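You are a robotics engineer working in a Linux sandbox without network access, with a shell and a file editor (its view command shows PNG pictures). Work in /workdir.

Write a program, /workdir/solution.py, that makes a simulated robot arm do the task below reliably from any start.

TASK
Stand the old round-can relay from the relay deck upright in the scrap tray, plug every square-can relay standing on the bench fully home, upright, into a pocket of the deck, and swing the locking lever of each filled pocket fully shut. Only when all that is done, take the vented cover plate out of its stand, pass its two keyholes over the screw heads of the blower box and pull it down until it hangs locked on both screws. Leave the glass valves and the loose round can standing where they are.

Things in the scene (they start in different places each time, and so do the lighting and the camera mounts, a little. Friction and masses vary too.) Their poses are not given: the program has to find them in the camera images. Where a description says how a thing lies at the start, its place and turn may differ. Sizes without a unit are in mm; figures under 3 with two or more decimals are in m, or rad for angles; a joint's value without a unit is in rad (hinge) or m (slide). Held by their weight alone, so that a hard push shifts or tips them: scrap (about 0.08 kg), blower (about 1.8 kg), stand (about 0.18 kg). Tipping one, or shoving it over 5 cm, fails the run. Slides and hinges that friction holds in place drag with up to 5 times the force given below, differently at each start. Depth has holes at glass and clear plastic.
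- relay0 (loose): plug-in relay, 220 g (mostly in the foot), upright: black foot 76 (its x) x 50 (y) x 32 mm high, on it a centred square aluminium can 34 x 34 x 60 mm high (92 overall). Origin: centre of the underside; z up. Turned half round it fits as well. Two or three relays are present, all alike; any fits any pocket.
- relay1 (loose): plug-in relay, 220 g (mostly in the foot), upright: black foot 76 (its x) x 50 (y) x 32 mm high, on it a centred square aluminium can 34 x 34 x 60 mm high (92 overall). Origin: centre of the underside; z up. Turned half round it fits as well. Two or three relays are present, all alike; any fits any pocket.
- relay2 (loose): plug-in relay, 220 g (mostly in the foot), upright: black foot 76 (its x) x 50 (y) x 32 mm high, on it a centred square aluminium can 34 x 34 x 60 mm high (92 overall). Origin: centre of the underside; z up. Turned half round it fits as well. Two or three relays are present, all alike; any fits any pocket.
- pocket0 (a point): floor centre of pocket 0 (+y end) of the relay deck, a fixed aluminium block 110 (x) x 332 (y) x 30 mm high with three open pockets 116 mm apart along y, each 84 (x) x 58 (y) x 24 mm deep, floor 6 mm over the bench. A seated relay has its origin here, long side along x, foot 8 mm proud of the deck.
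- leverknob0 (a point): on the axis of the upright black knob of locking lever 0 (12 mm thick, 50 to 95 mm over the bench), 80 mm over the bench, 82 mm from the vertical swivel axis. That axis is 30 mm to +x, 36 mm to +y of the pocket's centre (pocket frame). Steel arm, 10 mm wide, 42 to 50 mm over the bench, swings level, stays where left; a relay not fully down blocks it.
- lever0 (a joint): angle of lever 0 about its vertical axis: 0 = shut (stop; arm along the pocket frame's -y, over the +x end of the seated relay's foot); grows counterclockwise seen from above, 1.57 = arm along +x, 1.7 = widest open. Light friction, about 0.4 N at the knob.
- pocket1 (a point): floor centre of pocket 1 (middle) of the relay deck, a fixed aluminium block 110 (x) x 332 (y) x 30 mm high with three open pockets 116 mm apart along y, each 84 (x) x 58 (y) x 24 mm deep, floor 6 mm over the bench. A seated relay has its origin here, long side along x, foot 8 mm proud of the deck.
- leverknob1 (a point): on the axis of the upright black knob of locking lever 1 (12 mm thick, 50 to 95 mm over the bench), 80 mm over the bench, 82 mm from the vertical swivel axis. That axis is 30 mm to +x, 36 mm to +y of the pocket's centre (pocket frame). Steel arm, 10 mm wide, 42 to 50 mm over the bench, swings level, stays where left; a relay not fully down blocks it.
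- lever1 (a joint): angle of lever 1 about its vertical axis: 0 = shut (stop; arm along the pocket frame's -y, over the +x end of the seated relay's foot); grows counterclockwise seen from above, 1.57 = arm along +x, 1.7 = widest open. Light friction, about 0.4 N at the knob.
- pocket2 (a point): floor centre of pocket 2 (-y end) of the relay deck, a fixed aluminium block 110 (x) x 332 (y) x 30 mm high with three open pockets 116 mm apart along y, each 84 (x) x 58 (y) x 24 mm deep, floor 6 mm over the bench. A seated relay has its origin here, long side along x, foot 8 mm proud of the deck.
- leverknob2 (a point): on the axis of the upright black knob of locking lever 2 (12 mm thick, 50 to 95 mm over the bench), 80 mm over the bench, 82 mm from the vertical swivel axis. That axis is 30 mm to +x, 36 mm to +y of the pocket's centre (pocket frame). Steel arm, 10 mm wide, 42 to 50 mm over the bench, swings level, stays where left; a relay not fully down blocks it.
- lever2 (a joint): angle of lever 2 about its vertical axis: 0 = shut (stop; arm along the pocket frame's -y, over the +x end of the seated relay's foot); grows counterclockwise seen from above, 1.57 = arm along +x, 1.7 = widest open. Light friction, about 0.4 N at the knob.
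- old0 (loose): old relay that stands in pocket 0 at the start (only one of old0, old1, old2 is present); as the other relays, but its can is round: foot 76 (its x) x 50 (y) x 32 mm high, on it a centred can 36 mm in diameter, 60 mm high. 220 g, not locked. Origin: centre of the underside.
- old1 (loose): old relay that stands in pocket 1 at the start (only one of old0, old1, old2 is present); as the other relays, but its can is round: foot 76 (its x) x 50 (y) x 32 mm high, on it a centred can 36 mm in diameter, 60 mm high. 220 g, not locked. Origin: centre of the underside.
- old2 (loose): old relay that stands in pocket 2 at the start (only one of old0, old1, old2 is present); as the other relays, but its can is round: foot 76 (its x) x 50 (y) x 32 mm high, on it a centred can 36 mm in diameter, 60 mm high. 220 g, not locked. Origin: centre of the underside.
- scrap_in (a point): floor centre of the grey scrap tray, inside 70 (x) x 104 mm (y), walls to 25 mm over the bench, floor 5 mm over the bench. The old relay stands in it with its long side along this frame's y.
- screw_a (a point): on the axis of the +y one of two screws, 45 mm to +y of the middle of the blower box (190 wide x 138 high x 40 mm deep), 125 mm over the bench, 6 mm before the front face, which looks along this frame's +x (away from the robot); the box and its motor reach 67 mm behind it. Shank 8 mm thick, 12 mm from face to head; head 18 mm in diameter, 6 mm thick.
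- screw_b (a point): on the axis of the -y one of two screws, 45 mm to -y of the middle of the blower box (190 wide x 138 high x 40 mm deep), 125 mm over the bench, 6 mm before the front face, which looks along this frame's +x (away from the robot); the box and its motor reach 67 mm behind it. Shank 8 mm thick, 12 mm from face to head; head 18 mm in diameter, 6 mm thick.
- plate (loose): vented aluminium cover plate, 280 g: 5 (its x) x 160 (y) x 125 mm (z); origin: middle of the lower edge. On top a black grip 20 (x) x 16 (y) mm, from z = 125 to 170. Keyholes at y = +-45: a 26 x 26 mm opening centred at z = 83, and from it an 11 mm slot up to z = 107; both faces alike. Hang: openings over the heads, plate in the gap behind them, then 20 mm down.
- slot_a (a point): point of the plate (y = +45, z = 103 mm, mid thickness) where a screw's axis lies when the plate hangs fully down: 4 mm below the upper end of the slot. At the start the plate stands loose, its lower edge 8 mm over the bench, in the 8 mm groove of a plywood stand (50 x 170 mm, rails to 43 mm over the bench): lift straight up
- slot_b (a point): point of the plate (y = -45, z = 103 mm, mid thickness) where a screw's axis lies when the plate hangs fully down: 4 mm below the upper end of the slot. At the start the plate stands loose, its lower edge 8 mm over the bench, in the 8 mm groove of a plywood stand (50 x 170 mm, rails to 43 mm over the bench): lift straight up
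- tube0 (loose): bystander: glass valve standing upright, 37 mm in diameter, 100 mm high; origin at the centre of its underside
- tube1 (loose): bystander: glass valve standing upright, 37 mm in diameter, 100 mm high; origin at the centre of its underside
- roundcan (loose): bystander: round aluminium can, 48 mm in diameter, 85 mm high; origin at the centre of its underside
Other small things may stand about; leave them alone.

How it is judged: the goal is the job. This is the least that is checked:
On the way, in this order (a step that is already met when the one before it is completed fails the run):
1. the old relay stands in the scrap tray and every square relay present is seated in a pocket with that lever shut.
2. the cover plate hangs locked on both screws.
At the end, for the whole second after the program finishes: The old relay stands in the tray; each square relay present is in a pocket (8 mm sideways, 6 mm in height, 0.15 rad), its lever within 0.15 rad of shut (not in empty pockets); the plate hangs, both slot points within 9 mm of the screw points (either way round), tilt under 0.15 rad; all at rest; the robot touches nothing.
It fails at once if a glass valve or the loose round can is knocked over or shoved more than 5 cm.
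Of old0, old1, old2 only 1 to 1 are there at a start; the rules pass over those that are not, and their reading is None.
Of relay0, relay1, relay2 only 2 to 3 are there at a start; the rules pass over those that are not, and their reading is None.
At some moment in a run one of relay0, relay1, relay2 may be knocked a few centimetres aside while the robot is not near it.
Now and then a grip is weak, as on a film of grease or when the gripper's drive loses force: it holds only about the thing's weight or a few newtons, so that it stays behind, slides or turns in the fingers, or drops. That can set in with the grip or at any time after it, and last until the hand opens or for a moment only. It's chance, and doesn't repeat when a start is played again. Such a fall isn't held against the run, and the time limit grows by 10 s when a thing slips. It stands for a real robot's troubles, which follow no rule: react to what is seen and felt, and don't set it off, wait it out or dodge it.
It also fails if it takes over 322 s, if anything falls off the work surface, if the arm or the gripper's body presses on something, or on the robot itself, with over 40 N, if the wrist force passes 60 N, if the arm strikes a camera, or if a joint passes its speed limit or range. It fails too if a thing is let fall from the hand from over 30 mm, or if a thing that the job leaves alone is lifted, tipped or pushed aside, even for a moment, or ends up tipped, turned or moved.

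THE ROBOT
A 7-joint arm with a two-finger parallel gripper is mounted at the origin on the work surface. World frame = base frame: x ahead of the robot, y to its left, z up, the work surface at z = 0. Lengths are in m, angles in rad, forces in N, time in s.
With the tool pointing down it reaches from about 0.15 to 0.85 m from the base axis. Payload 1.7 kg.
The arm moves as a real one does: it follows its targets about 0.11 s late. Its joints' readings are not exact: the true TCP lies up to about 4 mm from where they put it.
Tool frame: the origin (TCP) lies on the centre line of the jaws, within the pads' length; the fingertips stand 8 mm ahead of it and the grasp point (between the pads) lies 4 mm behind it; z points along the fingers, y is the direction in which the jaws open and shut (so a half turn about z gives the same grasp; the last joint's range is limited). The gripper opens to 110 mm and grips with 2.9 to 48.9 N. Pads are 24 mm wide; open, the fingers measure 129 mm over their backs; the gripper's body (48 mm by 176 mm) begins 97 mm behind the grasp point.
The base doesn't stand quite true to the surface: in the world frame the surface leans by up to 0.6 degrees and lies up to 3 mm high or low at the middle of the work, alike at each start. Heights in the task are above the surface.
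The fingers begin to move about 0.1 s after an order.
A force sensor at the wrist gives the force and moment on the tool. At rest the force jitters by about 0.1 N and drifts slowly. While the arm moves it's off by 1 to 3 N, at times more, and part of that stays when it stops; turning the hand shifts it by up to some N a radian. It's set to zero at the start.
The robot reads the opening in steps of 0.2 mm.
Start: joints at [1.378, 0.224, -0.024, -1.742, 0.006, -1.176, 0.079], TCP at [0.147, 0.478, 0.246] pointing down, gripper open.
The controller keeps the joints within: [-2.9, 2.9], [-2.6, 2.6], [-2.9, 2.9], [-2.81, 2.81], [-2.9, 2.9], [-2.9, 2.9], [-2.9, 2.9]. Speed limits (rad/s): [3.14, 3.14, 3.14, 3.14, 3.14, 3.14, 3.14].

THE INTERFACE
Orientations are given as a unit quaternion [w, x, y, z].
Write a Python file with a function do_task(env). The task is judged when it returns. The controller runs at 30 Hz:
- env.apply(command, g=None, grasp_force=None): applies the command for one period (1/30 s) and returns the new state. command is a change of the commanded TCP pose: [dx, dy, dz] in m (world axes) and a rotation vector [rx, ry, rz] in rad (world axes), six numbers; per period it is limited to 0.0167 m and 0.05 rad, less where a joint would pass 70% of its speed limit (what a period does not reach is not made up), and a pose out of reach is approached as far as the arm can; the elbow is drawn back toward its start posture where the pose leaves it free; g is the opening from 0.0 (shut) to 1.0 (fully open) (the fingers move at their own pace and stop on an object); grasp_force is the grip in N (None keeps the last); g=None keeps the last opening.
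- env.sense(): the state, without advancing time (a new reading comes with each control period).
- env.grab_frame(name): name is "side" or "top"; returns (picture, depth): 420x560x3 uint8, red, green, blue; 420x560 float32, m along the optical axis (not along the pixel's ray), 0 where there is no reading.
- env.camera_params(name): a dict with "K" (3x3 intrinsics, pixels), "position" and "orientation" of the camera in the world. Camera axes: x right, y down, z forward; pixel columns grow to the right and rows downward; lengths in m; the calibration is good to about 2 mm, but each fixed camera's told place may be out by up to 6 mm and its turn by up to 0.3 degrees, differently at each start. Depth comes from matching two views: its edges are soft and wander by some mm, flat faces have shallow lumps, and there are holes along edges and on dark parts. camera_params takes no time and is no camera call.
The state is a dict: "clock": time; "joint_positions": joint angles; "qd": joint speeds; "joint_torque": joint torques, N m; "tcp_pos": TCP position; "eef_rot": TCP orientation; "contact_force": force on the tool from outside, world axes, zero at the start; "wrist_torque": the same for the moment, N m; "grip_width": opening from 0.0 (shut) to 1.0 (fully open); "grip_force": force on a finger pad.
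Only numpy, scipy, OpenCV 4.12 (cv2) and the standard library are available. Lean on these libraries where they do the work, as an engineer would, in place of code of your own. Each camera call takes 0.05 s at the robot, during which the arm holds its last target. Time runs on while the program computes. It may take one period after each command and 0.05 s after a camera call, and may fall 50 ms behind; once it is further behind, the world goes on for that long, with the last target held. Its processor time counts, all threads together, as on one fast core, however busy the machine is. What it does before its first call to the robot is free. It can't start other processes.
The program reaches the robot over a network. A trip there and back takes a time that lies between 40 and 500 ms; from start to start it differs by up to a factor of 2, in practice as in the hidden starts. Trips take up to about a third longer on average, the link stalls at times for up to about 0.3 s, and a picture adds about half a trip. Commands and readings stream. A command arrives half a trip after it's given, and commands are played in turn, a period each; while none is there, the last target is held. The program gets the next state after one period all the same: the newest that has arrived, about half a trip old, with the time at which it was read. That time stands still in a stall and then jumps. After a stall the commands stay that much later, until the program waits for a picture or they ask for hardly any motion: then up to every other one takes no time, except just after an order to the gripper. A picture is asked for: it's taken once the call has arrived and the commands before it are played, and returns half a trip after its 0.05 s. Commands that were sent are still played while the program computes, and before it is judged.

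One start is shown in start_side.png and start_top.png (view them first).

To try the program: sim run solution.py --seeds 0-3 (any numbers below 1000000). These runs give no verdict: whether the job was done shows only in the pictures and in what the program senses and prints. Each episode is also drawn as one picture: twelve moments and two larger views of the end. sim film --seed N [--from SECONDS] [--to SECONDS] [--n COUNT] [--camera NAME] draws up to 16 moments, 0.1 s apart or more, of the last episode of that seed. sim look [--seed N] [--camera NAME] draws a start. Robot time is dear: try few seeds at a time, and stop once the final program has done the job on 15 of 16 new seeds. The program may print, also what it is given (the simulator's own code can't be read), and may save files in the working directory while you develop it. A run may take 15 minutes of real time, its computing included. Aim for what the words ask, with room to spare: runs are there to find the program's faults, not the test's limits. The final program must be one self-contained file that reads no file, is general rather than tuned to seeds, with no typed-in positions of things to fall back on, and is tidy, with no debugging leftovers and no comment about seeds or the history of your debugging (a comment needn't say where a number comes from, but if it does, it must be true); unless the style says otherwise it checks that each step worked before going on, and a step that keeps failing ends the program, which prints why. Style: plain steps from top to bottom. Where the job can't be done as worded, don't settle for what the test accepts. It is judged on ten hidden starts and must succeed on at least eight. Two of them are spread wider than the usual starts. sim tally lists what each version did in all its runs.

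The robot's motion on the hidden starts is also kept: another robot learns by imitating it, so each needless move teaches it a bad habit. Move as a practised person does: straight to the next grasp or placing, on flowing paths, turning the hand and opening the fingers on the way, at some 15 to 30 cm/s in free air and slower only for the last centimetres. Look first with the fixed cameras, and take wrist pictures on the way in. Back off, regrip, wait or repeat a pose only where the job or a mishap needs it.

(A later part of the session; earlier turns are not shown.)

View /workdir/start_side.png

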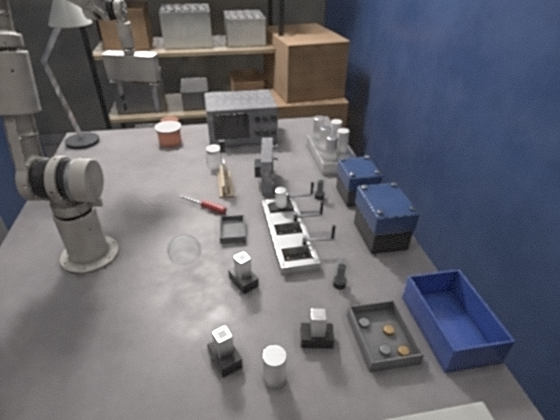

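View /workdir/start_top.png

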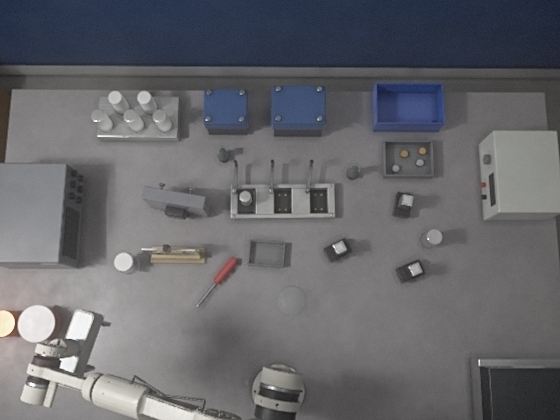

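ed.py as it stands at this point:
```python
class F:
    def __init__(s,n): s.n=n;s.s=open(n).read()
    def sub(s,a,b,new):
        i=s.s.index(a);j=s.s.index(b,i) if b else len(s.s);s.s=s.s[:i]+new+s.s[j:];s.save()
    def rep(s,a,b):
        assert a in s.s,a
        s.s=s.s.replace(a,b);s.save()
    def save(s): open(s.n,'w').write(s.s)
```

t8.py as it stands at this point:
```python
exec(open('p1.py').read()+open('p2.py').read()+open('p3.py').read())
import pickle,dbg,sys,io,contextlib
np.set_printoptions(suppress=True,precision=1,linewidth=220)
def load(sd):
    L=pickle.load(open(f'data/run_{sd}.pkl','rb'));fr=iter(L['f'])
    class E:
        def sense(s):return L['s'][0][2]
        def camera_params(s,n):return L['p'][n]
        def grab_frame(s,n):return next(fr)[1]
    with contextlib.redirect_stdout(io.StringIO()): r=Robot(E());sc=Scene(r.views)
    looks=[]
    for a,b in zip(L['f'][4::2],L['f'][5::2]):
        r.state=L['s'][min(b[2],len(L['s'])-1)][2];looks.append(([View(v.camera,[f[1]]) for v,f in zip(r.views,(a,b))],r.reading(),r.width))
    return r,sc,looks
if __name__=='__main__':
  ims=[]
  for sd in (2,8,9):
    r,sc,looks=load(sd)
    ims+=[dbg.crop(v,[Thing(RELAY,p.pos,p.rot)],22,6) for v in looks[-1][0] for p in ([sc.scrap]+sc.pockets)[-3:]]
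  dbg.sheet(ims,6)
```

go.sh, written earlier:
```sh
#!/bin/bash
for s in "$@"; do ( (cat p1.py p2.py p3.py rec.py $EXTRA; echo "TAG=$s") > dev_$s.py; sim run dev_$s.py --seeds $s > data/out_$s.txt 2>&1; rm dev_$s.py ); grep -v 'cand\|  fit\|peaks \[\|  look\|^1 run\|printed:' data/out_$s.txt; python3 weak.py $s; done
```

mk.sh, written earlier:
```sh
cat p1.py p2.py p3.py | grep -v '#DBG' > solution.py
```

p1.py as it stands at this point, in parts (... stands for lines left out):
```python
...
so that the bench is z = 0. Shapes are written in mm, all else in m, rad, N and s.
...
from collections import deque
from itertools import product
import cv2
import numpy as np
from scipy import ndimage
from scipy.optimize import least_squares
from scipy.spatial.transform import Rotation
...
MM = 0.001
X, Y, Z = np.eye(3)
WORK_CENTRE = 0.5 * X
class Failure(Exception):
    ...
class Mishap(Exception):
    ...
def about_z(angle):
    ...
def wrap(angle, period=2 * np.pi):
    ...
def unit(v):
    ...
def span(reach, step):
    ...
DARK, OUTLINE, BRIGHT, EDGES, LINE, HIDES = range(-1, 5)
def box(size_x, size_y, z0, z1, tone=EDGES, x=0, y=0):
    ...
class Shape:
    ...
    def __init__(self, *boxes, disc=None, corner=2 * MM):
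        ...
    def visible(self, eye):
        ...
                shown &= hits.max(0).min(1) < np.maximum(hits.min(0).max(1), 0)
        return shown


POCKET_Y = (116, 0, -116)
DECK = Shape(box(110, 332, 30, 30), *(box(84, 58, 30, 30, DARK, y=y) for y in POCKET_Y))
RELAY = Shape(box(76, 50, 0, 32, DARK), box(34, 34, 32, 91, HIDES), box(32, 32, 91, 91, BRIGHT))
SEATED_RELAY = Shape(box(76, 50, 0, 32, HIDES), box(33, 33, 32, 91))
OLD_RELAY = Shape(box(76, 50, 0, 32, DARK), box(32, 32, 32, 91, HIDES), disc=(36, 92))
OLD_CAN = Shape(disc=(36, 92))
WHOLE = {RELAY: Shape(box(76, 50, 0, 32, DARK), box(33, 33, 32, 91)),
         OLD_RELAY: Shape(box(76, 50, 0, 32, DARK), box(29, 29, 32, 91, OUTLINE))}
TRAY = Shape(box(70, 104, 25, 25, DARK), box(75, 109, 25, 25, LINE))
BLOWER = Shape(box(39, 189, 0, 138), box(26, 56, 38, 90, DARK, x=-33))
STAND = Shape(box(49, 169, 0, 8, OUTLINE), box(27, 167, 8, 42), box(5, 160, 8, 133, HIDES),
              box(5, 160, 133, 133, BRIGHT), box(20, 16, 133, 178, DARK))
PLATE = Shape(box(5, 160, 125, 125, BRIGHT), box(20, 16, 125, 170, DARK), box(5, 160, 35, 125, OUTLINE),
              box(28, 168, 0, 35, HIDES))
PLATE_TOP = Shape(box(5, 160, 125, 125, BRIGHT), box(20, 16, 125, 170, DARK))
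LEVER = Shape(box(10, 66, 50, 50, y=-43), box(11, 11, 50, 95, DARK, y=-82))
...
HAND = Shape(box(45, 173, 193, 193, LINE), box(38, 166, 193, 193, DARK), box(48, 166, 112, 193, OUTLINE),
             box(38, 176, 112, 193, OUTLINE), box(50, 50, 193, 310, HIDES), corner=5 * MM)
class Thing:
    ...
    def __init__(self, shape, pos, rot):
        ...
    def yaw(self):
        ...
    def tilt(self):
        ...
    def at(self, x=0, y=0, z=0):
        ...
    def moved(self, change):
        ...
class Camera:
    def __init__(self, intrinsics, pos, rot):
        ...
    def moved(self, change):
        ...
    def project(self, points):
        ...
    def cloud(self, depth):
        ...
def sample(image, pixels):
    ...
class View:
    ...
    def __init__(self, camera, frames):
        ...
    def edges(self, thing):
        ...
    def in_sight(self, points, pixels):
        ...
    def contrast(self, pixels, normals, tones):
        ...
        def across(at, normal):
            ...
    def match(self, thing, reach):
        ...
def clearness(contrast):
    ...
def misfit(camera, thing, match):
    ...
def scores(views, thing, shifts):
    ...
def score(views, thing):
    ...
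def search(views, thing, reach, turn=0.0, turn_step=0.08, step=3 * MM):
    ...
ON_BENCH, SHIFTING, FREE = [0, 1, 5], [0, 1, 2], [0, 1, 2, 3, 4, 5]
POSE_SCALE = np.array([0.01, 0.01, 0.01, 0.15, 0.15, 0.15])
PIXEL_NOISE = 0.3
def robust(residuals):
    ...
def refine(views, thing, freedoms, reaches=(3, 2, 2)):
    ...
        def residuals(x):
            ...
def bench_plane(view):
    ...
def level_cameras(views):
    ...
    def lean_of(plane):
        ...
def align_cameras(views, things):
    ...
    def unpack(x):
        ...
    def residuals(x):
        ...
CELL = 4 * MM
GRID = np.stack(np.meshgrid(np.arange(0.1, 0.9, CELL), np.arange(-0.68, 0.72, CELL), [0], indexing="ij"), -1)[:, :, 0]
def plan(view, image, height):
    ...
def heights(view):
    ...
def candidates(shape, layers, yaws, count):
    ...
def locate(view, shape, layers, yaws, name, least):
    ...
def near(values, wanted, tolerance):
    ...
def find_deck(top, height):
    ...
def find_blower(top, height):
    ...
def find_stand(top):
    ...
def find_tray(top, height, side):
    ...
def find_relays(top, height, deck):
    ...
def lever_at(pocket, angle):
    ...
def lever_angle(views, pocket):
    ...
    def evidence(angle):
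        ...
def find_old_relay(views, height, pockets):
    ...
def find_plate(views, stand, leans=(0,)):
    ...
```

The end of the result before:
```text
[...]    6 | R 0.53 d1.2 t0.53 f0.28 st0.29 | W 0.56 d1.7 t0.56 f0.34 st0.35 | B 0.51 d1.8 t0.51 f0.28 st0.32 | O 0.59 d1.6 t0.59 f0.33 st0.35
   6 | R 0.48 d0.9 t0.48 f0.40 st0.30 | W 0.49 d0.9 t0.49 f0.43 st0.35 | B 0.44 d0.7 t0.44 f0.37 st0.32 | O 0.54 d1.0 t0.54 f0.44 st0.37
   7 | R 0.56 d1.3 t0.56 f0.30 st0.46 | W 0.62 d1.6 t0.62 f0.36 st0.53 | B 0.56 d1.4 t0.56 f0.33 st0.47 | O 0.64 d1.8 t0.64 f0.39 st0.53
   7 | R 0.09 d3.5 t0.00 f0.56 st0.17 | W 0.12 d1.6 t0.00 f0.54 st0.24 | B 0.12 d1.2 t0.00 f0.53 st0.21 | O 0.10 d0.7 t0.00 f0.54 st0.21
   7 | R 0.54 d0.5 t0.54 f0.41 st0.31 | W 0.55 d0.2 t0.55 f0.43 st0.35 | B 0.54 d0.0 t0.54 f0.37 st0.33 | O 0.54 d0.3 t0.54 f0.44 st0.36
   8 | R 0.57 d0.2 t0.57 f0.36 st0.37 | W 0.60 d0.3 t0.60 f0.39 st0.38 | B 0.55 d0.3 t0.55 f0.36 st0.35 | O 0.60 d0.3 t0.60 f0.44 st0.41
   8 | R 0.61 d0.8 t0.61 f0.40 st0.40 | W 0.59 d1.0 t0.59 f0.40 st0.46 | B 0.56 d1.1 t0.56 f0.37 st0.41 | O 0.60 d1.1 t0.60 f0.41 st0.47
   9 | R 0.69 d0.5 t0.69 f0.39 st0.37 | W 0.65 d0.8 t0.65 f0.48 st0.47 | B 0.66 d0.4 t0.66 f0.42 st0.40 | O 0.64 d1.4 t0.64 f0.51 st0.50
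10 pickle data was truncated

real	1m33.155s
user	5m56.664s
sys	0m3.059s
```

```bash
cd /workdir && export OMP_NUM_THREADS=1 && python3 - <<'E'
from ed import F
f=F('p1.py')
f.rep('''SEATED_RELAY =''','''SHADED_RELAY = Shape(box(76, 50, 0, 32, DARK), box(33, 33, 32, 91, OUTLINE))
SEATED_RELAY =''')
f.sub('def find_moved_relay','def new_points','''def find_moved_relay(views, relay, others):
    """An upright relay at or near its last pose, or None. The hand over it may shade or hide its lid."""
    def unmoved(fit):
        return apart(fit.pos, relay.pos) < 5 * MM and abs(wrap(fit.yaw - relay.yaw, np.pi)) < 0.12

    seen = refine(views, relay, ON_BENCH)
    print('    follow', round(score(views, seen), 2), (seen.pos - relay.pos) / MM, round(seen.yaw - relay.yaw, 3))#DBG
    if score(views, seen) > 0.48 and unmoved(seen):
        return relay
    guesses = [Thing(SHADED_RELAY, relay.at(x, y), relay.rot) for x, y in product((-50, 0, 50), repeat=2)]
    fits = [refine(views, search(views, guess, (24, 24, 0), 1.5, 0.15, 4 * MM), ON_BENCH) for guess in guesses]
    fits = [fit for fit in fits if all(apart(fit.pos, other.pos) > 0.04 for other in others)
            and score(views, fit) > (0.4 if is_solid(views, fit.at(z=90)) else 0.48)]
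    print('    KNOCKED', [(round(float(score(views, f)), 2), ((f.pos - relay.pos) / MM).round()) for f in fits])#DBG
    if not fits:
        return None
    best = max(fits, key=lambda fit: score(views, fit))
    seen = refine(views, Thing(RELAY, best.pos, best.rot), ON_BENCH)
    return relay if unmoved(seen) else seen


''')
E
cat > t22.py <<'E'
from t8 import *
from multiprocessing import Pool
def one(sd):
    out=[]
    with contextlib.redirect_stdout(io.StringIO()):
      r,sc,looks=load(sd)
      rng=np.random.default_rng(sd)
      for rel in sc.relays:
        L=[v for v,rd,w in looks if apart(rd,rel.pos)<0.02 and rd[2]<0.135]
        if not L: continue
        line=f'{sd:4d}'
        offs=[(0,0,0)]+[(d*np.cos(a),d*np.sin(a),t) for d,a,t in zip(rng.uniform(.015,.055,5),rng.uniform(0,6.3,5),rng.uniform(-.3,.3,5))]
        for o in offs:
            s=find_moved_relay(L[0],rel.moved([o[0],o[1],0,0,0,o[2]]),sc.other_relays(rel))
            line+=' |   None    ' if s is None else f' | {apart(s.pos,rel.pos)/MM:4.1f} {wrap(s.yaw-rel.yaw,np.pi):5.2f}'
        out.append(line)
    return out
with Pool(4) as p:
    for o in p.map(one,[206,209,103,104,12,16,22,30,38,39,0,1,2,3,4,5,6,7,8,9]): print(*o,sep='\n')
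E
python3 t22.py
```

```text
 206 |  0.0  0.00 |  0.3  0.01 |  1.6  0.01 |  0.3  0.01 |  0.3  0.00 |  0.3  0.00
 206 |  0.0  0.00 |  0.7 -0.00 |  0.7 -0.00 |  0.7 -0.00 |  0.7 -0.00 |  0.7  0.00
 206 |  0.0  0.00 |  0.8  0.04 |  0.8  0.04 |  0.8  0.04 |  0.8  0.04 |  0.8  0.04
 209 |  0.0  0.00 |  0.6  0.01 |  0.6  0.01 |  0.5  0.01 |  0.5  0.01 |  0.6  0.01
 209 |  0.0  0.00 |  0.2 -0.00 |  0.3  0.00 |  0.2  0.00 |  0.2  0.00 |  0.2 -0.00
 209 |  0.0  0.00 |  0.7 -0.01 |  0.6 -0.01 |  0.6 -0.01 |  0.7 -0.01 |  0.6 -0.01
 103 |  0.0  0.00 |  0.5 -0.00 |  0.5 -0.00 |  0.5 -0.00 |  0.5 -0.00 |  0.5 -0.00
 103 |  0.0  0.00 |  0.2  0.03 |  0.2  0.03 |  0.2  0.03 |  0.3  0.03 |  0.2  0.03
 103 |  0.0  0.00 |  1.0 -0.00 |  0.9 -0.00 |  1.0 -0.00 |  1.0 -0.00 |  1.0 -0.00
 104 |  0.0  0.00 |  4.1  0.03 |  4.1  0.03 |  4.1  0.03 |  3.9  0.04 |  3.8  0.04
 104 |  0.0  0.00 |  1.7  0.01 |  1.8  0.01 |  2.0  0.01 |  1.9  0.01 |  2.0  0.01
  12 |  0.0  0.00 |  0.2  0.01 |  0.2  0.01 |  0.2  0.00 |  0.2  0.01 |  0.2  0.01
  12 | 72.0  0.01 | 66.5 -0.04 | 72.0  0.01 | 72.0  0.01 | 72.0  0.01 | 71.9  0.01
  12 |  0.0  0.00 |  1.6 -0.00 |  1.6 -0.00 |  1.6 -0.00 |  1.6 -0.00 |  1.6 -0.00
  16 |  0.0  0.00 |  1.0  0.01 |  1.0  0.01 |  1.0  0.01 |  1.0  0.01 |  1.0  0.01
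  16 |  0.0  0.00 |  0.3  0.01 |  0.4  0.01 |  0.4  0.01 |  0.3  0.01 |  0.3  0.01
  22 |  0.0  0.00 |  0.3 -0.01 |  0.3 -0.01 |  0.3 -0.01 |  0.3 -0.01 |  0.3 -0.01
  22 |  0.0  0.00 |  0.1 -0.01 |  0.1 -0.02 |  0.1 -0.01 |  0.1 -0.01 |  0.1 -0.01
  30 |  0.0  0.00 |  0.3  0.01 |  0.3  0.01 |  0.2  0.01 |  0.2  0.01 |  0.3  0.01
  30 |  0.0  0.00 |  1.1  0.02 |  1.2  0.01 |  1.2  0.02 |  1.2  0.02 |  1.2  0.01
  30 |  0.0  0.00 |  1.3 -0.04 |  1.3 -0.03 |  1.3 -0.03 |  1.3 -0.04 |  1.3 -0.04
  38 |  0.0  0.00 |  1.4  0.02 |  1.4  0.02 |  1.4  0.02 |  1.4  0.02 |  1.4  0.02
  38 |  0.0  0.00 |  0.7 -0.02 |  0.7 -0.02 |  0.7 -0.02 |  0.7 -0.02 |  0.7 -0.02
  38 |  0.0  0.00 |  0.4 -0.00 |  0.5 -0.01 |  0.5 -0.00 |  0.5 -0.01 |  0.5 -0.00
  39 |  0.0  0.00 |  0.3  0.01 |  0.3  0.01 |  0.3  0.01 |  0.3  0.01 |  0.3  0.01
  39 |  0.0  0.00 |  0.4 -0.00 |  0.4 -0.00 |  0.4 -0.00 |  0.4 -0.00 |  0.4 -0.00
   0 |  0.0  0.00 |  1.5 -0.00 |  1.5 -0.00 |  1.5 -0.00 |  1.5 -0.00 |  1.5 -0.00
   0 |  0.0  0.00 |  1.2  0.03 |  1.2  0.03 |  1.1  0.03 |  1.1  0.03 |  1.2  0.03
   1 |  0.0  0.00 |  1.0  0.03 |  0.9  0.03 |  0.9  0.03 |  1.0  0.03 |  1.0  0.03
   1 |  0.0  0.00 |  1.7  0.00 |  1.7  0.00 |  1.7  0.00 |  1.7  0.00 |  1.8  0.00
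   1 |  0.0  0.00 |  0.3 -0.00 |  0.3 -0.01 |  0.3 -0.00 |  0.3 -0.00 |  0.3 -0.00
   2 |  0.0  0.00 |  0.9 -0.02 |  0.9 -0.02 |  0.9 -0.02 |  0.9 -0.02 |  0.9 -0.02
   2 |  0.0  0.00 |  0.7 -0.01 |  0.7 -0.01 |  0.7 -0.01 |  0.7 -0.01 |  0.6 -0.01
   3 |  0.0  0.00 |  0.9  0.02 |  0.9  0.02 |  0.9  0.02 |  0.9  0.02 |  0.9  0.02
   3 |  0.0  0.00 |  0.9 -0.01 |  0.9 -0.01 |  0.9 -0.01 |  0.9 -0.01 |  0.9 -0.01
   4 |  0.0  0.00 |  0.5 -0.03 |  0.5 -0.03 |  0.5 -0.04 |  0.5 -0.03 |  0.5 -0.03
   4 |  0.0  0.00 |  1.0 -0.02 |  1.0 -0.02 |  1.0 -0.02 |  1.1 -0.01 |  1.1 -0.02
   4 |  0.0  0.00 |  1.4  0.03 |  1.5  0.03 |  1.4  0.04 |  1.5  0.03 |  1.5  0.04
   5 |  0.0  0.00 |  1.1 -0.04 |  1.1 -0.04 |  1.2 -0.04 |  1.2 -0.04 |  1.2 -0.04
   5 |  0.0  0.00 |  2.7  0.01 |  1.6  0.01 |  3.0  0.00 |  3.0  0.00 |  3.0  0.00
   6 | 62.4  0.02 |   None     | 62.4 -0.00 | 62.4  0.02 | 62.5  0.01 | 62.4  0.02
   6 |  0.0  0.00 |  1.4  0.04 |  1.3  0.04 |  1.2  0.04 |  1.2  0.04 |  1.2  0.04
   6 |  0.0  0.00 |  0.9  0.02 |  0.9  0.02 |  1.0  0.02 |  0.9  0.02 |  0.9  0.02
   7 |  0.0  0.00 |  1.3  0.02 |  1.4  0.02 |  1.3  0.02 |  1.3  0.02 |  1.3  0.02
   7 | 55.7 -0.02 |   None     |   None     | 55.7 -0.02 | 55.7 -0.02 | 55.7 -0.02
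   7 |  0.0  0.00 |  0.5 -0.03 |  0.4 -0.03 |  0.5 -0.03 |  0.5 -0.03 |  0.5 -0.03
   8 |  0.0  0.00 |  0.2 -0.00 |  0.2 -0.00 |  0.2 -0.00 |  0.2 -0.00 |  0.2 -0.00
   8 |  0.0  0.00 |  0.9  0.02 |  0.9  0.02 |  0.8  0.02 |  0.8  0.02 |  0.9  0.02
   9 |  0.0  0.00 |  0.5 -0.03 |  0.5 -0.03 |  0.5 -0.03 |  0.5 -0.03 |  0.5 -0.03
```

```bash
cd /workdir && export OMP_NUM_THREADS=1 && sed -i 's/product((-50, 0, 50), repeat=2)/product((-56, 0, 56), repeat=2)/; s/search(views, guess, (24, 24, 0), 1.5/search(views, guess, (28, 28, 0), 1.5/' p1.py && python3 t22.py | awk -F'|' '{b=0; for(i=2;i<=NF;i++){split($i,a," "); if(a[1]=="None"||a[1]+0>3)b=1} if(b)print}'; sh mk.sh; awk 'length>120' solution.py; grep -n 'DBG\|seed' solution.py
python3 - <<'E'
import re,ast
s=open('solution.py').read();t=ast.parse(s)
names={n.name for n in ast.walk(t) if isinstance(n,(ast.FunctionDef,ast.ClassDef))}|{n.id for n in ast.walk(t) if isinstance(n,ast.Name) and isinstance(n.ctx,ast.Store)}|{n.attr for n in ast.walk(t) if isinstance(n,ast.Attribute) and isinstance(n.ctx,ast.Store)}
print('unused',[n for n in names if len(re.findall(r'\b'+n+r'\b',s))<2])
E
sim run solution.py --seeds 210-215
```

```text
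 104 |  0.0  0.00 |  4.0  0.03 |  4.1  0.03 |  4.1  0.03 |  4.0  0.03 |  4.1  0.03
  12 | 71.9  0.01 | 71.9  0.01 | 71.9  0.01 | 72.0  0.01 | 72.0  0.01 | 72.0  0.01
   5 |  0.0  0.00 |  1.6  0.01 |  3.0  0.00 |  3.1  0.00 |  2.7  0.01 |  3.0  0.00
   6 | 62.4  0.02 | 62.4  0.02 | 62.4  0.02 | 62.4  0.01 | 62.4  0.01 | 62.4  0.02
   7 | 55.7 -0.02 | 55.7 -0.02 |   None     | 55.7 -0.02 | 55.7 -0.02 | 55.7 -0.02
unused ['do_task']
seed 210: ran (55.03 s, 1.36 s of it while the program computed)
  peaks (forces smoothed over 0.04 s; joint_speed as a share of its limit): {'wrist_N': 21.12, 'joint_speed': 0.48}
  printed:
    Trouble with the plate: it slipped out of the fingers
    Stopped: the plate is neither on the screws nor in its stand
seed 211: ran (46.03 s, 1.33 s of it while the program computed)
  peaks (forces smoothed over 0.04 s; joint_speed as a share of its limit): {'wrist_N': 17.96, 'joint_speed': 0.4}
  printed:
    Done: the old relay is in the tray, 2 relays are locked and the plate hangs.
seed 212: ran (52.48 s, 1.38 s of it while the program computed)
  peaks (forces smoothed over 0.04 s; joint_speed as a share of its limit): {'wrist_N': 25.27, 'joint_speed': 0.41}
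  printed:
    Trouble with a square relay: it was not felt to reach the floor
    Done: the old relay is in the tray, 2 relays are locked and the plate hangs.
seed 213: ran (75.32 s, 1.47 s of it while the program computed)
  peaks (forces smoothed over 0.04 s; joint_speed as a share of its limit): {'wrist_N': 25.76, 'joint_speed': 0.51}
  printed:
    The relay's foot caught a rim
    The relay's foot caught a rim
    The relay's foot caught a rim
    The relay's foot caught a rim
    Trouble with the plate: it met the screw heads
    Trouble with the plate: it met the screw heads
    Done: the old relay is in the tray, 3 relays are locked and the plate hangs.
seed 214: ran (60.58 s, 2.4 s of it while the program computed)
  peaks (forces smoothed over 0.04 s; joint_speed as a share of its limit): {'wrist_N': 33.61, 'joint_speed': 0.51}
  printed:
    Done: the old relay is in the tray, 3 relays are locked and the plate hangs.
seed 215: ran (47.68 s, 1.22 s of it while the program computed)
  peaks (forces smoothed over 0.04 s; joint_speed as a share of its limit): {'wrist_N': 19.64, 'joint_speed': 0.4}
  printed:
    Done: the old relay is in the tray, 2 relays are locked and the plate hangs.
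seed 210 drawn, picture: /workdir/pics/film_104_210.png
seed 211 drawn, picture: /workdir/pics/film_104_211.png
seed 212 drawn, picture: /workdir/pics/film_104_212.png
seed 213 drawn, picture: /workdir/pics/film_104_213.png
seed 214 drawn, picture: /workdir/pics/film_104_214.png
seed 215 drawn, picture: /workdir/pics/film_104_215.png
6 run
```

View /workdir/pics/film_104_210.png

```bash
cd /workdir && sim film --seed 210 --from 44 --to 51.5 --n 16 --camera side
```

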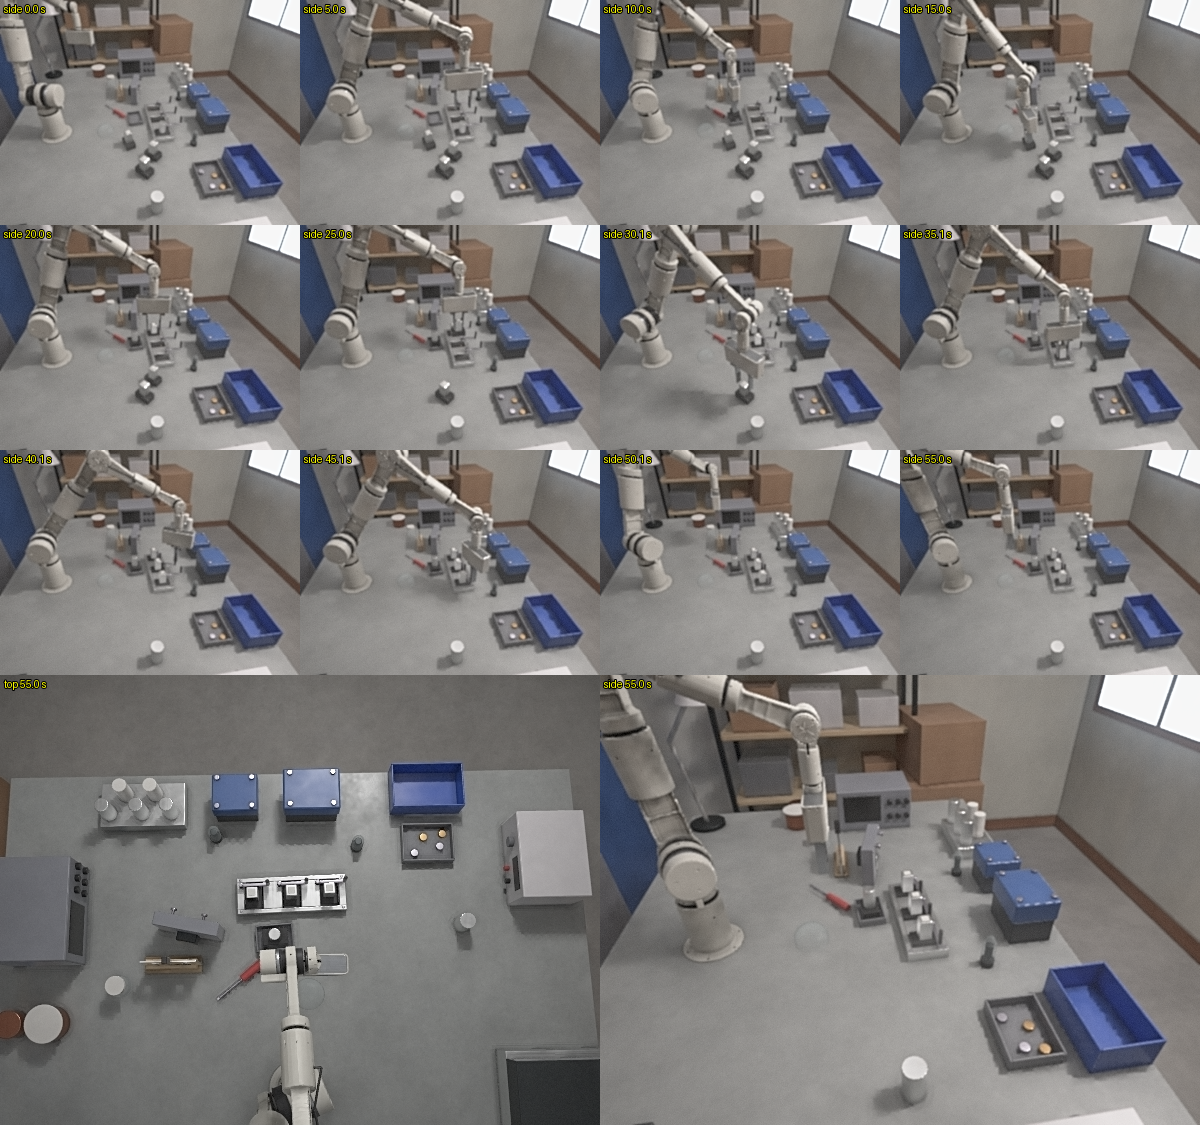

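```text
picture: /workdir/pics/part_2_210.png
```

```bash
cd /workdir && export OMP_NUM_THREADS=1 && cat > t23.py <<'E'
from t8 import *
def gaps(views,p): return [round(sample(v.nearest,np.round(v.camera.project(p[None,None]))).item()-(p-v.camera.pos)@v.camera.matrix[:,2],2) for v in views]
for sd in [206,209,103,104,12,16,22,30,38,39,0,1,2,3,4,5,6,8]:
    out=[]
    with contextlib.redirect_stdout(io.StringIO()):
      r,sc,looks=load(sd)
      over=[v for v,rd,w in looks if apart(rd,sc.plate.pos)<0.025]
      for nm,v in [('first',sc.first_views)]+[('over',o) for o in over[:2]]+[('end',looks[-1][0])]:
        p=find_plate(v,sc.stand,span(.08,.04))
        hung=Thing(HUNG_PLATE, sc.blower.at(26) + HUNG_HEIGHT * Z, sc.blower.rot)
        h=refine(v, search(v, hung, (4, 2, 10), step=2 * MM), [0, 2])
        sol=lambda t:''.join(str(int(is_solid(v,t.at(0,y,z)))) for y,z in((0,160),(0,150),(0,120),(-60,115),(60,115),(-25,115),(25,115)))
        out.append(f"{sd:4d} {nm:5s} stand {score(v,p):.2f} tilt {p.tilt:.2f} {sol(p)}   hung {score(v,h):.2f} {sol(h)}")
    print(*out,sep='\n')
E
python3 t23.py | sort -k2,2 -s
```

```text
 206 end   stand 0.43 tilt 0.00 0000000   hung 0.55 1111111
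 209 end   stand 0.38 tilt 0.08 0000000   hung 0.68 1111111
 103 end   stand 0.50 tilt 0.00 0000000   hung 0.66 1111111
 104 end   stand 0.53 tilt 0.00 0000000   hung 0.58 1111111
  12 end   stand 0.45 tilt 0.04 0000000   hung 0.58 1011111
  16 end   stand 0.47 tilt 0.00 0000000   hung 0.45 1111111
  22 end   stand 0.52 tilt 0.08 0000000   hung 0.63 1111111
  30 end   stand 0.48 tilt 0.00 0000000   hung 0.56 1111111
  38 end   stand 0.45 tilt 0.00 0000000   hung 0.47 1111111
  39 end   stand 0.48 tilt 0.04 0000000   hung 0.60 1111011
   0 end   stand 0.49 tilt 0.08 0000000   hung 0.71 1111011
   1 end   stand 0.56 tilt 0.04 0000000   hung 0.62 1111111
   2 end   stand 0.60 tilt 0.00 1111111   hung 0.34 0011110
   3 end   stand 0.37 tilt 0.04 0000000   hung 0.72 1111111
   4 end   stand 0.44 tilt 0.04 0000000   hung 0.62 1111111
   5 end   stand 0.59 tilt 0.00 0000000   hung 0.56 1111111
   6 end   stand 0.38 tilt 0.04 0000000   hung 0.45 1111011
   8 end   stand 0.61 tilt 0.04 0000000   hung 0.34 0010110
 206 first stand 0.56 tilt 0.00 1111010   hung 0.39 0011111
 209 first stand 0.61 tilt 0.00 1111111   hung 0.24 0001000
 103 first stand 0.69 tilt 0.00 1111011   hung 0.25 0000000
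 104 first stand 0.62 tilt 0.00 1100001   hung 0.39 0011111
  12 first stand 0.53 tilt 0.00 1110001   hung 0.23 0011111
  16 first stand 0.46 tilt 0.00 1110001   hung 0.29 0010101
  22 first stand 0.70 tilt 0.00 1111111   hung 0.40 0011111
  30 first stand 0.53 tilt 0.00 1111111   hung 0.26 0001101
  38 first stand 0.56 tilt 0.00 1100011   hung 0.35 0111111
  39 first stand 0.56 tilt 0.00 1111011   hung 0.23 0011111
   0 first stand 0.69 tilt 0.00 1111111   hung 0.40 0011111
   1 first stand 0.67 tilt 0.00 1111111   hung 0.35 0011111
   2 first stand 0.65 tilt 0.00 1111111   hung 0.33 0001101
   3 first stand 0.63 tilt 0.00 1100001   hung 0.35 0011111
   4 first stand 0.59 tilt 0.00 1110111   hung 0.37 0001111
   5 first stand 0.68 tilt 0.00 1110001   hung 0.37 0011111
   6 first stand 0.59 tilt 0.00 1111111   hung 0.20 0000000
   8 first stand 0.60 tilt 0.00 1111111   hung 0.27 0011000
 206 over  stand 0.46 tilt 0.04 1111111   hung 0.26 0011111
 209 over  stand 0.60 tilt 0.00 1111011   hung 0.24 0000000
 103 over  stand 0.59 tilt 0.00 1111010   hung 0.26 0000000
 104 over  stand 0.56 tilt 0.00 1100001   hung 0.34 0001111
  12 over  stand 0.52 tilt 0.00 1100111   hung 0.24 0010011
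  16 over  stand 0.50 tilt 0.00 1110101   hung 0.29 0000001
  22 over  stand 0.67 tilt 0.00 1111111   hung 0.39 0011111
  30 over  stand 0.51 tilt 0.00 1110011   hung 0.26 0001011
  38 over  stand 0.52 tilt 0.00 1100000   hung 0.35 0111111
  39 over  stand 0.47 tilt 0.00 1111011   hung 0.24 0011101
   0 over  stand 0.71 tilt 0.00 1111111   hung 0.45 0011111
   1 over  stand 0.68 tilt 0.00 1111111   hung 0.40 0011111
   2 over  stand 0.60 tilt 0.00 1111111   hung 0.34 0011110
   3 over  stand 0.53 tilt 0.00 1100000   hung 0.34 0011000
   4 over  stand 0.49 tilt 0.00 1111111   hung 0.34 0001110
   5 over  stand 0.60 tilt 0.00 1110000   hung 0.37 0010111
   6 over  stand 0.50 tilt 0.00 1111111   hung 0.23 0000000
   8 over  stand 0.51 tilt 0.00 1111111   hung 0.27 0001000
   8 over  stand 0.51 tilt 0.04 0000000   hung 0.32 0001010
```

```bash
cd /workdir && export OMP_NUM_THREADS=1 && cat drop.py; cat > pslip.py <<'E'

def _do_task(env):
    try:
        robot, scene = survey(env)
        robot.opening = PLATE_OPENING
        robot.move(*way_to_plate(robot.pose, scene.plate)); robot.look()
        hang_plate(robot, scene); print('Done')
    except Failure as f: print('Stopped', f)
_S={'n':0}
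def MISHAP(s,g,f):
    z=s['tcp_pos'][2]
    if _S['n']==0 and g==0 and z>0.150: _S['n']=1
    if 0<_S['n']<12:
        _S['n']+=1
        return 0.18,f
    return g,f
_cg=Robot.check_grip
def cg(self):
    self.taken_at=None; _cg(self)
Robot.check_grip=cg
E
EXTRA=pslip.py ./go.sh 210 >/dev/null; grep -v 'cand\|peaks \[' data/out_210.txt
```

View /workdir/pics/part_2_210.png

```text
_m={'n':0,'t':None,'g':1}
def MISHAP(s,g,f):
    if g==0 and _m['g']>0: _m['n']+=1;_m['t']=s['clock']
    _m['g']=g
    at=np.random.default_rng(TAG*100+_m['n']).uniform(1.2,2.6)
    if g==0 and _m['n'] in ((1,3,6) if TAG%2 else (2,4)) and at<s['clock']-_m['t']<at+.3: return .36,f
    return g,f
seed 210: ran (17.84 s, 1.32 s of it while the program computed)
  peaks (forces smoothed over 0.04 s; joint_speed as a share of its limit): {'wrist_N': 7.52, 'joint_speed': 0.2}
  printed:
      look t=3.7 [ 0.36  0.36  0.2  -0.  ] seen [-2.9 -2.8 -2.2] was [0. 0. 0.] now [-2.9 -2.8 -2.1] sd [0.6 0.8 0.9] 0.56 lag [0.1 0.7 0.5]
    Trouble with the plate: it slipped out of the fingers
      look t=7.3 [ 0.38  0.36  0.31 -0.01] seen [-2.3  0.4 -3.6] was [-2.9 -2.8 -2.1] now [-2.6 -1.3 -2.8] sd [0.6 0.9 0.9] 0.57 lag [ 0.  -0.   0.3]
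        hung 0.23 [-5.728  2.    12.609] [ 0.027 -0.148  0.   ]
        plate again 0.59 0.0 [-0.     0.005  0.008]
          gaps [-0.279  0.019]
      look t=12.4 [ 0.52  0.3   0.18 -0.22] seen [-2.1  0.8 -2.6] was [-2.6 -1.5 -2.6] now [-2.4 -0.4 -2.5] sd [0.6 0.9 0.9] 0.63 lag [0.2 0.1 0.3]
        in 5 13.9167
        down [  0.124   0.007 -16.548] 15.05
      look t=16.5 [ 0.5   0.3   0.23 -0.22] seen [-2.1  0.2 -2. ] was [-2.4 -0.4 -2.6] now [-2.3 -0.2 -2.4] sd [0.6 1.  0.9] 0.61 lag [-0.1 -0.1  0.4]
        hung 0.48 [0.655 0.    0.656] [ 0.307 -0.679  0.   ]
          gaps [-0.222 -0.004]
    Done
seed 210 drawn, picture: /workdir/pics/film_105_210.png
1 run
```

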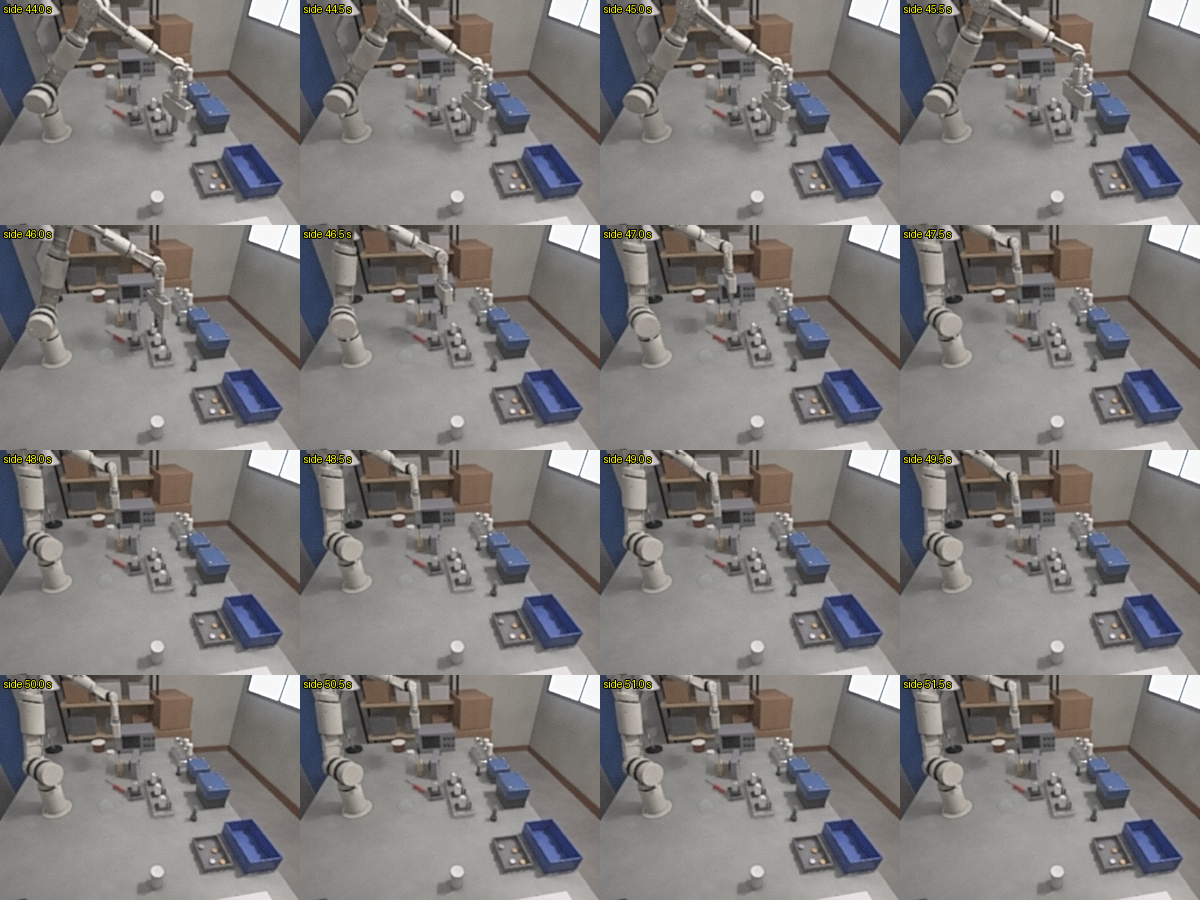

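```bash
cd /workdir && export OMP_NUM_THREADS=1 && python3 - <<'E'
from ed import F
f=F('p3.py')
f.sub('def find_hung_plate','def survey','''def find_plate_again(views, scene):
    """The plate as it shows on the screws or in its stand, or None."""
    hung = Thing(HUNG_PLATE, scene.blower.at(26) + HUNG_HEIGHT * Z, scene.blower.rot)
    seen = refine(views, search(views, hung, (4, 2, 10), step=2 * MM), [0, 2])
    print('    hung', round(score(views, seen), 2), hung.local(seen.pos) / MM, (refine(views, scene.blower, ON_BENCH).pos - scene.blower.pos) / MM)#DBG
    standing = find_plate(views, scene.stand, span(0.08, 0.04))
    upper_part = [standing.at(z=z) for z in (135, 150, 160)] + [standing.at(0, y, 115) for y in span(60, 30)]
    print('    standing', [int(is_solid(views, point)) for point in upper_part])#DBG
    if sum(is_solid(views, point) for point in upper_part) > 1:
        return standing
    there = apart(seen.pos, hung.pos) < 8 * MM and score(views, seen) > 0.35 and is_solid(views, seen.at(z=160))
    return seen if there else None


def hang_plate(robot, scene):
    plate, blower = scene.plate, scene.blower
    for _ in range(TRIES):
        try:
            if plate.shape is HUNG_PLATE:
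                locked = make_sure_of_plate(robot, blower, plate)
            else:
                take_plate(robot, plate)
                locked = pull_plate_down(robot, blower, pass_over_screws(robot, blower))
        except Mishap as mishap:
            print(f"Trouble with the plate: {mishap}")
            locked = False
        robot.open(PLATE_OPENING)
        robot.move((at_height(robot.pose, max(robot.pose[2], OVER_PLATE + 0.01)), 0.2))
        plate = find_plate_again(robot.look(), scene) or find_plate_again(step_back(robot), scene)
        if plate is None:
            raise Failure("the plate is neither on the screws nor in its stand")
        if locked and plate.shape is HUNG_PLATE:
            return
    raise Failure("the plate could not be hung")


''')
f.rep('''    contact = touch(robot, touching)
    if contact is None:
        raise Failure("the plate is not''','''    robot.move((at_height(touching, OVER_PLATE), FAST))
    contact = touch(robot, touching)
    if contact is None:
        raise Failure("the plate is not''')
E
cat > t24.py <<'E'
from t8 import *
for sd in [210,206,209,103,104,12,16,22,30,38,39,0,1,2,3,4,5,6,8]:
    with contextlib.redirect_stdout(io.StringIO()):
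      r,sc,looks=load(sd)
      res=[find_plate_again(v,sc) for v,rd,w in looks]
    print(sd,''.join('-' if p is None else 'H' if p.shape is HUNG_PLATE else 's' for p in res))
E
python3 t24.py; ./go.sh 213 >/dev/null; grep -v 'cand\|peaks \[\|gaps' data/out_213.txt
```

```text
210 ss-H
206 ssssssssss-H
209 sssssss-H
103 sssss-H
104 ssssss-H
12 sssss-H
16 ssss-H
22 ssss-H
30 ssssss-H
38 sssssHH
39 ssss-H
0 ssss-H
1 sssssssss-H
2 ssss
3 sssssss-H
4 ssssssssss-H
5 ssssssHH
6 sssssssss-H
8 sssss-----
seed 213: ran (75.5 s, 1.49 s of it while the program computed)
  peaks (forces smoothed over 0.04 s; joint_speed as a share of its limit): {'wrist_N': 28.67, 'joint_speed': 0.51}
  printed:
      look t=5.2 [ 0.54 -0.01  0.12  1.55] seen [-5.8  0.9  0.1] was [0. 0. 0.] now [-5.7  0.9  0.1] sd [0.6 0.6 0.6] 0.54 lag [0.2 0.5 0.5]
        contact [-0.014  0.212  0.034] 10.7333
      look t=13.4 [ 0.51 -0.14  0.12  0.71] seen [-3.5  5.6 -2.8] was [-5.7  0.9  0.1] now [-5.5  1.1 -0.1] sd [0.6 0.7 0.6] 0.6 lag [0.4 0.5 1. ]
        follow 0.66 [0.089 0.483 0.   ] 0.02
        contact [ 0.265 -0.853 23.229] 18.05
        catch [0.407 0.784] [-9.788 -5.386 28.984 -0.788  1.987 -0.004]
    The relay's foot caught a rim
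        contact [ 0.238  0.338 22.523] 19.4167
        catch [-1.425 -0.558] [ 3.117  1.167  9.173  0.175 -0.28   0.031]
    The relay's foot caught a rim
        contact [0.147 0.015 1.427] 21.6833
      look t=24.8 [ 0.56 -0.24  0.12  0.36] seen [-2.7  4.7 -2.4] was [-5.5  1.2 -0.1] now [-4.6  2.1 -0.6] sd [0.6 0.7 0.7] 0.64 lag [0.4 0.4 1. ]
        follow 0.64 [-0.085 -1.003  0.   ] 0.0
        contact [ 0.698 -2.38  43.38 ] 28.9583
        catch [1.411 2.796] [-2.734 -2.014  6.733 -0.041  0.312  0.026]
    The relay's foot caught a rim
        contact [0.17  0.082 0.396] 31.7583
      look t=34.8 [ 0.54 -0.33  0.12  0.13] seen [-2.3  3.9 -2.2] was [-4.3  2.4 -0.7] now [-2.7  3.5 -1.7] sd [0.6 0.6 0.7] 0.67 lag [0.5 0.5 0.6]
        follow 0.57 [-0.481 -0.468  0.   ] 0.003
        contact [ 0.38  -0.382 24.683] 39.2
        catch [0.208 1.216] [-6.338 -1.369 28.178  0.51   1.344  0.059]
    The relay's foot caught a rim
        contact [0.18  0.048 0.821] 41.5667
        lever 1.44 [-3.097 -0.151  0.518] 46.2333
        lever 1.24 [-2.971 -0.126  0.511] 49.3333
        lever 1.44 [-3.087  0.052  0.737] 52.7667
      look t=55.6 [0.4  0.33 0.2  0.39] seen [-6.7  6.1 -2.2] was [-7.7 -0.7  1.1] now [-7.1  0.4  0.6] sd [0.6 1.  0.8] 0.53 lag [ 0.3 -0.5  0.4]
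        stands 0.74 [ 6.017  5.758 -1.892]
        stands 0.63 [ 0.486  6.512 -1.634]
        stands 0.71 [-3.495  1.671  1.449]
        stands 0.68 [0.065 0.51  1.561]
      look t=60.0 [0.55 0.45 0.18 0.46] seen [-6.9  8.7 -2.6] was [-8.  -0.3  1.1] now [-7.9  0.4  0.9] sd [0.6 0.8 0.7] 0.65 lag [0.3 0.2 1.1]
        in 21.870050917082967 60.8333
    Trouble with the plate: it met the screw heads
        slid 0.24866653550181805
        in 22.011892902005577 65.5667
    Trouble with the plate: it met the screw heads
        slid -0.0030020716374756784
        in 5 71.1
        down [  0.773  -0.839 -20.235] 72.6
      look t=74.1 [0.53 0.44 0.22 0.46] seen [-7.   9.1 -2.6] was [-7.8  0.5  0.8] now [-7.7  1.3  0.6] sd [0.6 0.8 0.7] 0.66 lag [-0.  -0.1  0.5]
        hung 0.51 [-0.427  2.     5.267] [-0.549  0.596  0.   ]
        standing [0, 0, 0, 0, 0, 0, 0, 0]
    Done: the old relay is in the tray, 3 relays are locked and the plate hangs.
seed 213 drawn, picture: /workdir/pics/film_106_213.png
1 run
```

```bash
cd /workdir && export OMP_NUM_THREADS=1 && cat > t25.py <<'E'
from t8 import *
ims=[]
for sd,true in((213,[-4,6,-2.8]),(39,[4,4,-2.5])):
    r,sc,looks=load(sd);v,rd,w=looks[0]
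    h=find_hand(v,hand_at(rd),HandOffset().spread(rd[:3]));print((h.pos-rd[:3])/MM,score(v,h))
    t=refine(v,Thing(HAND,rd[:3]+MM*np.array(true),h.rot),SHIFTING,(1.5,1.5));print((t.pos-rd[:3])/MM,score(v,t))
    sh=span(0.012,MM)[:,None]*unit(h.at(z=170)-v[1].camera.pos)
    print(scores(v[:1],h,sh)*100);print(scores(v[:1],t,sh)*100)
    ims+=[dbg.crop(x,[y],56,5,c=x.camera.project(h.at(z=160))) for y in (h,t) for x in v]
dbg.sheet(ims[:4],2)
E
python3 t25.py
```

View /workdir/o.png

```text
[-5.8  0.9  0.1] 0.5377148213267277
[-4.7  6.5 -2.8] 0.5527900668756803
[22.6 25.7 26.4 27.3 29.  31.2 34.1 35.7 37.3 37.5 32.9 34.9 36.9 38.1 38.3 35.9 34.7 37.6 38.7 39.2 37.1 34.9 33.9 32.2 30.4]
[35.  36.5 37.8 36.3 33.2 35.6 37.5 38.4 37.4 33.6 36.6 39.2 39.3 38.9 36.2 33.9 33.5 31.7 29.4 26.8 24.7 23.4 21.2 20.7 20.5]
[ 2.7  2.7 -2.2] 0.5689231925295504
[ 2.9  2.8 -2.3] 0.5706378201819116
[19.1 23.2 28.5 30.6 32.2 32.6 34.7 38.4 40.3 42.3 42.8 40.5 34.6 34.8 32.5 31.1 33.4 30.  30.2 32.2 30.1 28.1 28.2 27.3 26.9]
[19.4 24.1 28.7 30.8 32.3 32.8 35.1 38.7 40.6 42.5 42.6 39.4 34.8 34.  32.1 31.4 32.9 29.2 30.3 32.3 29.5 27.9 27.9 26.9 26.6]
```

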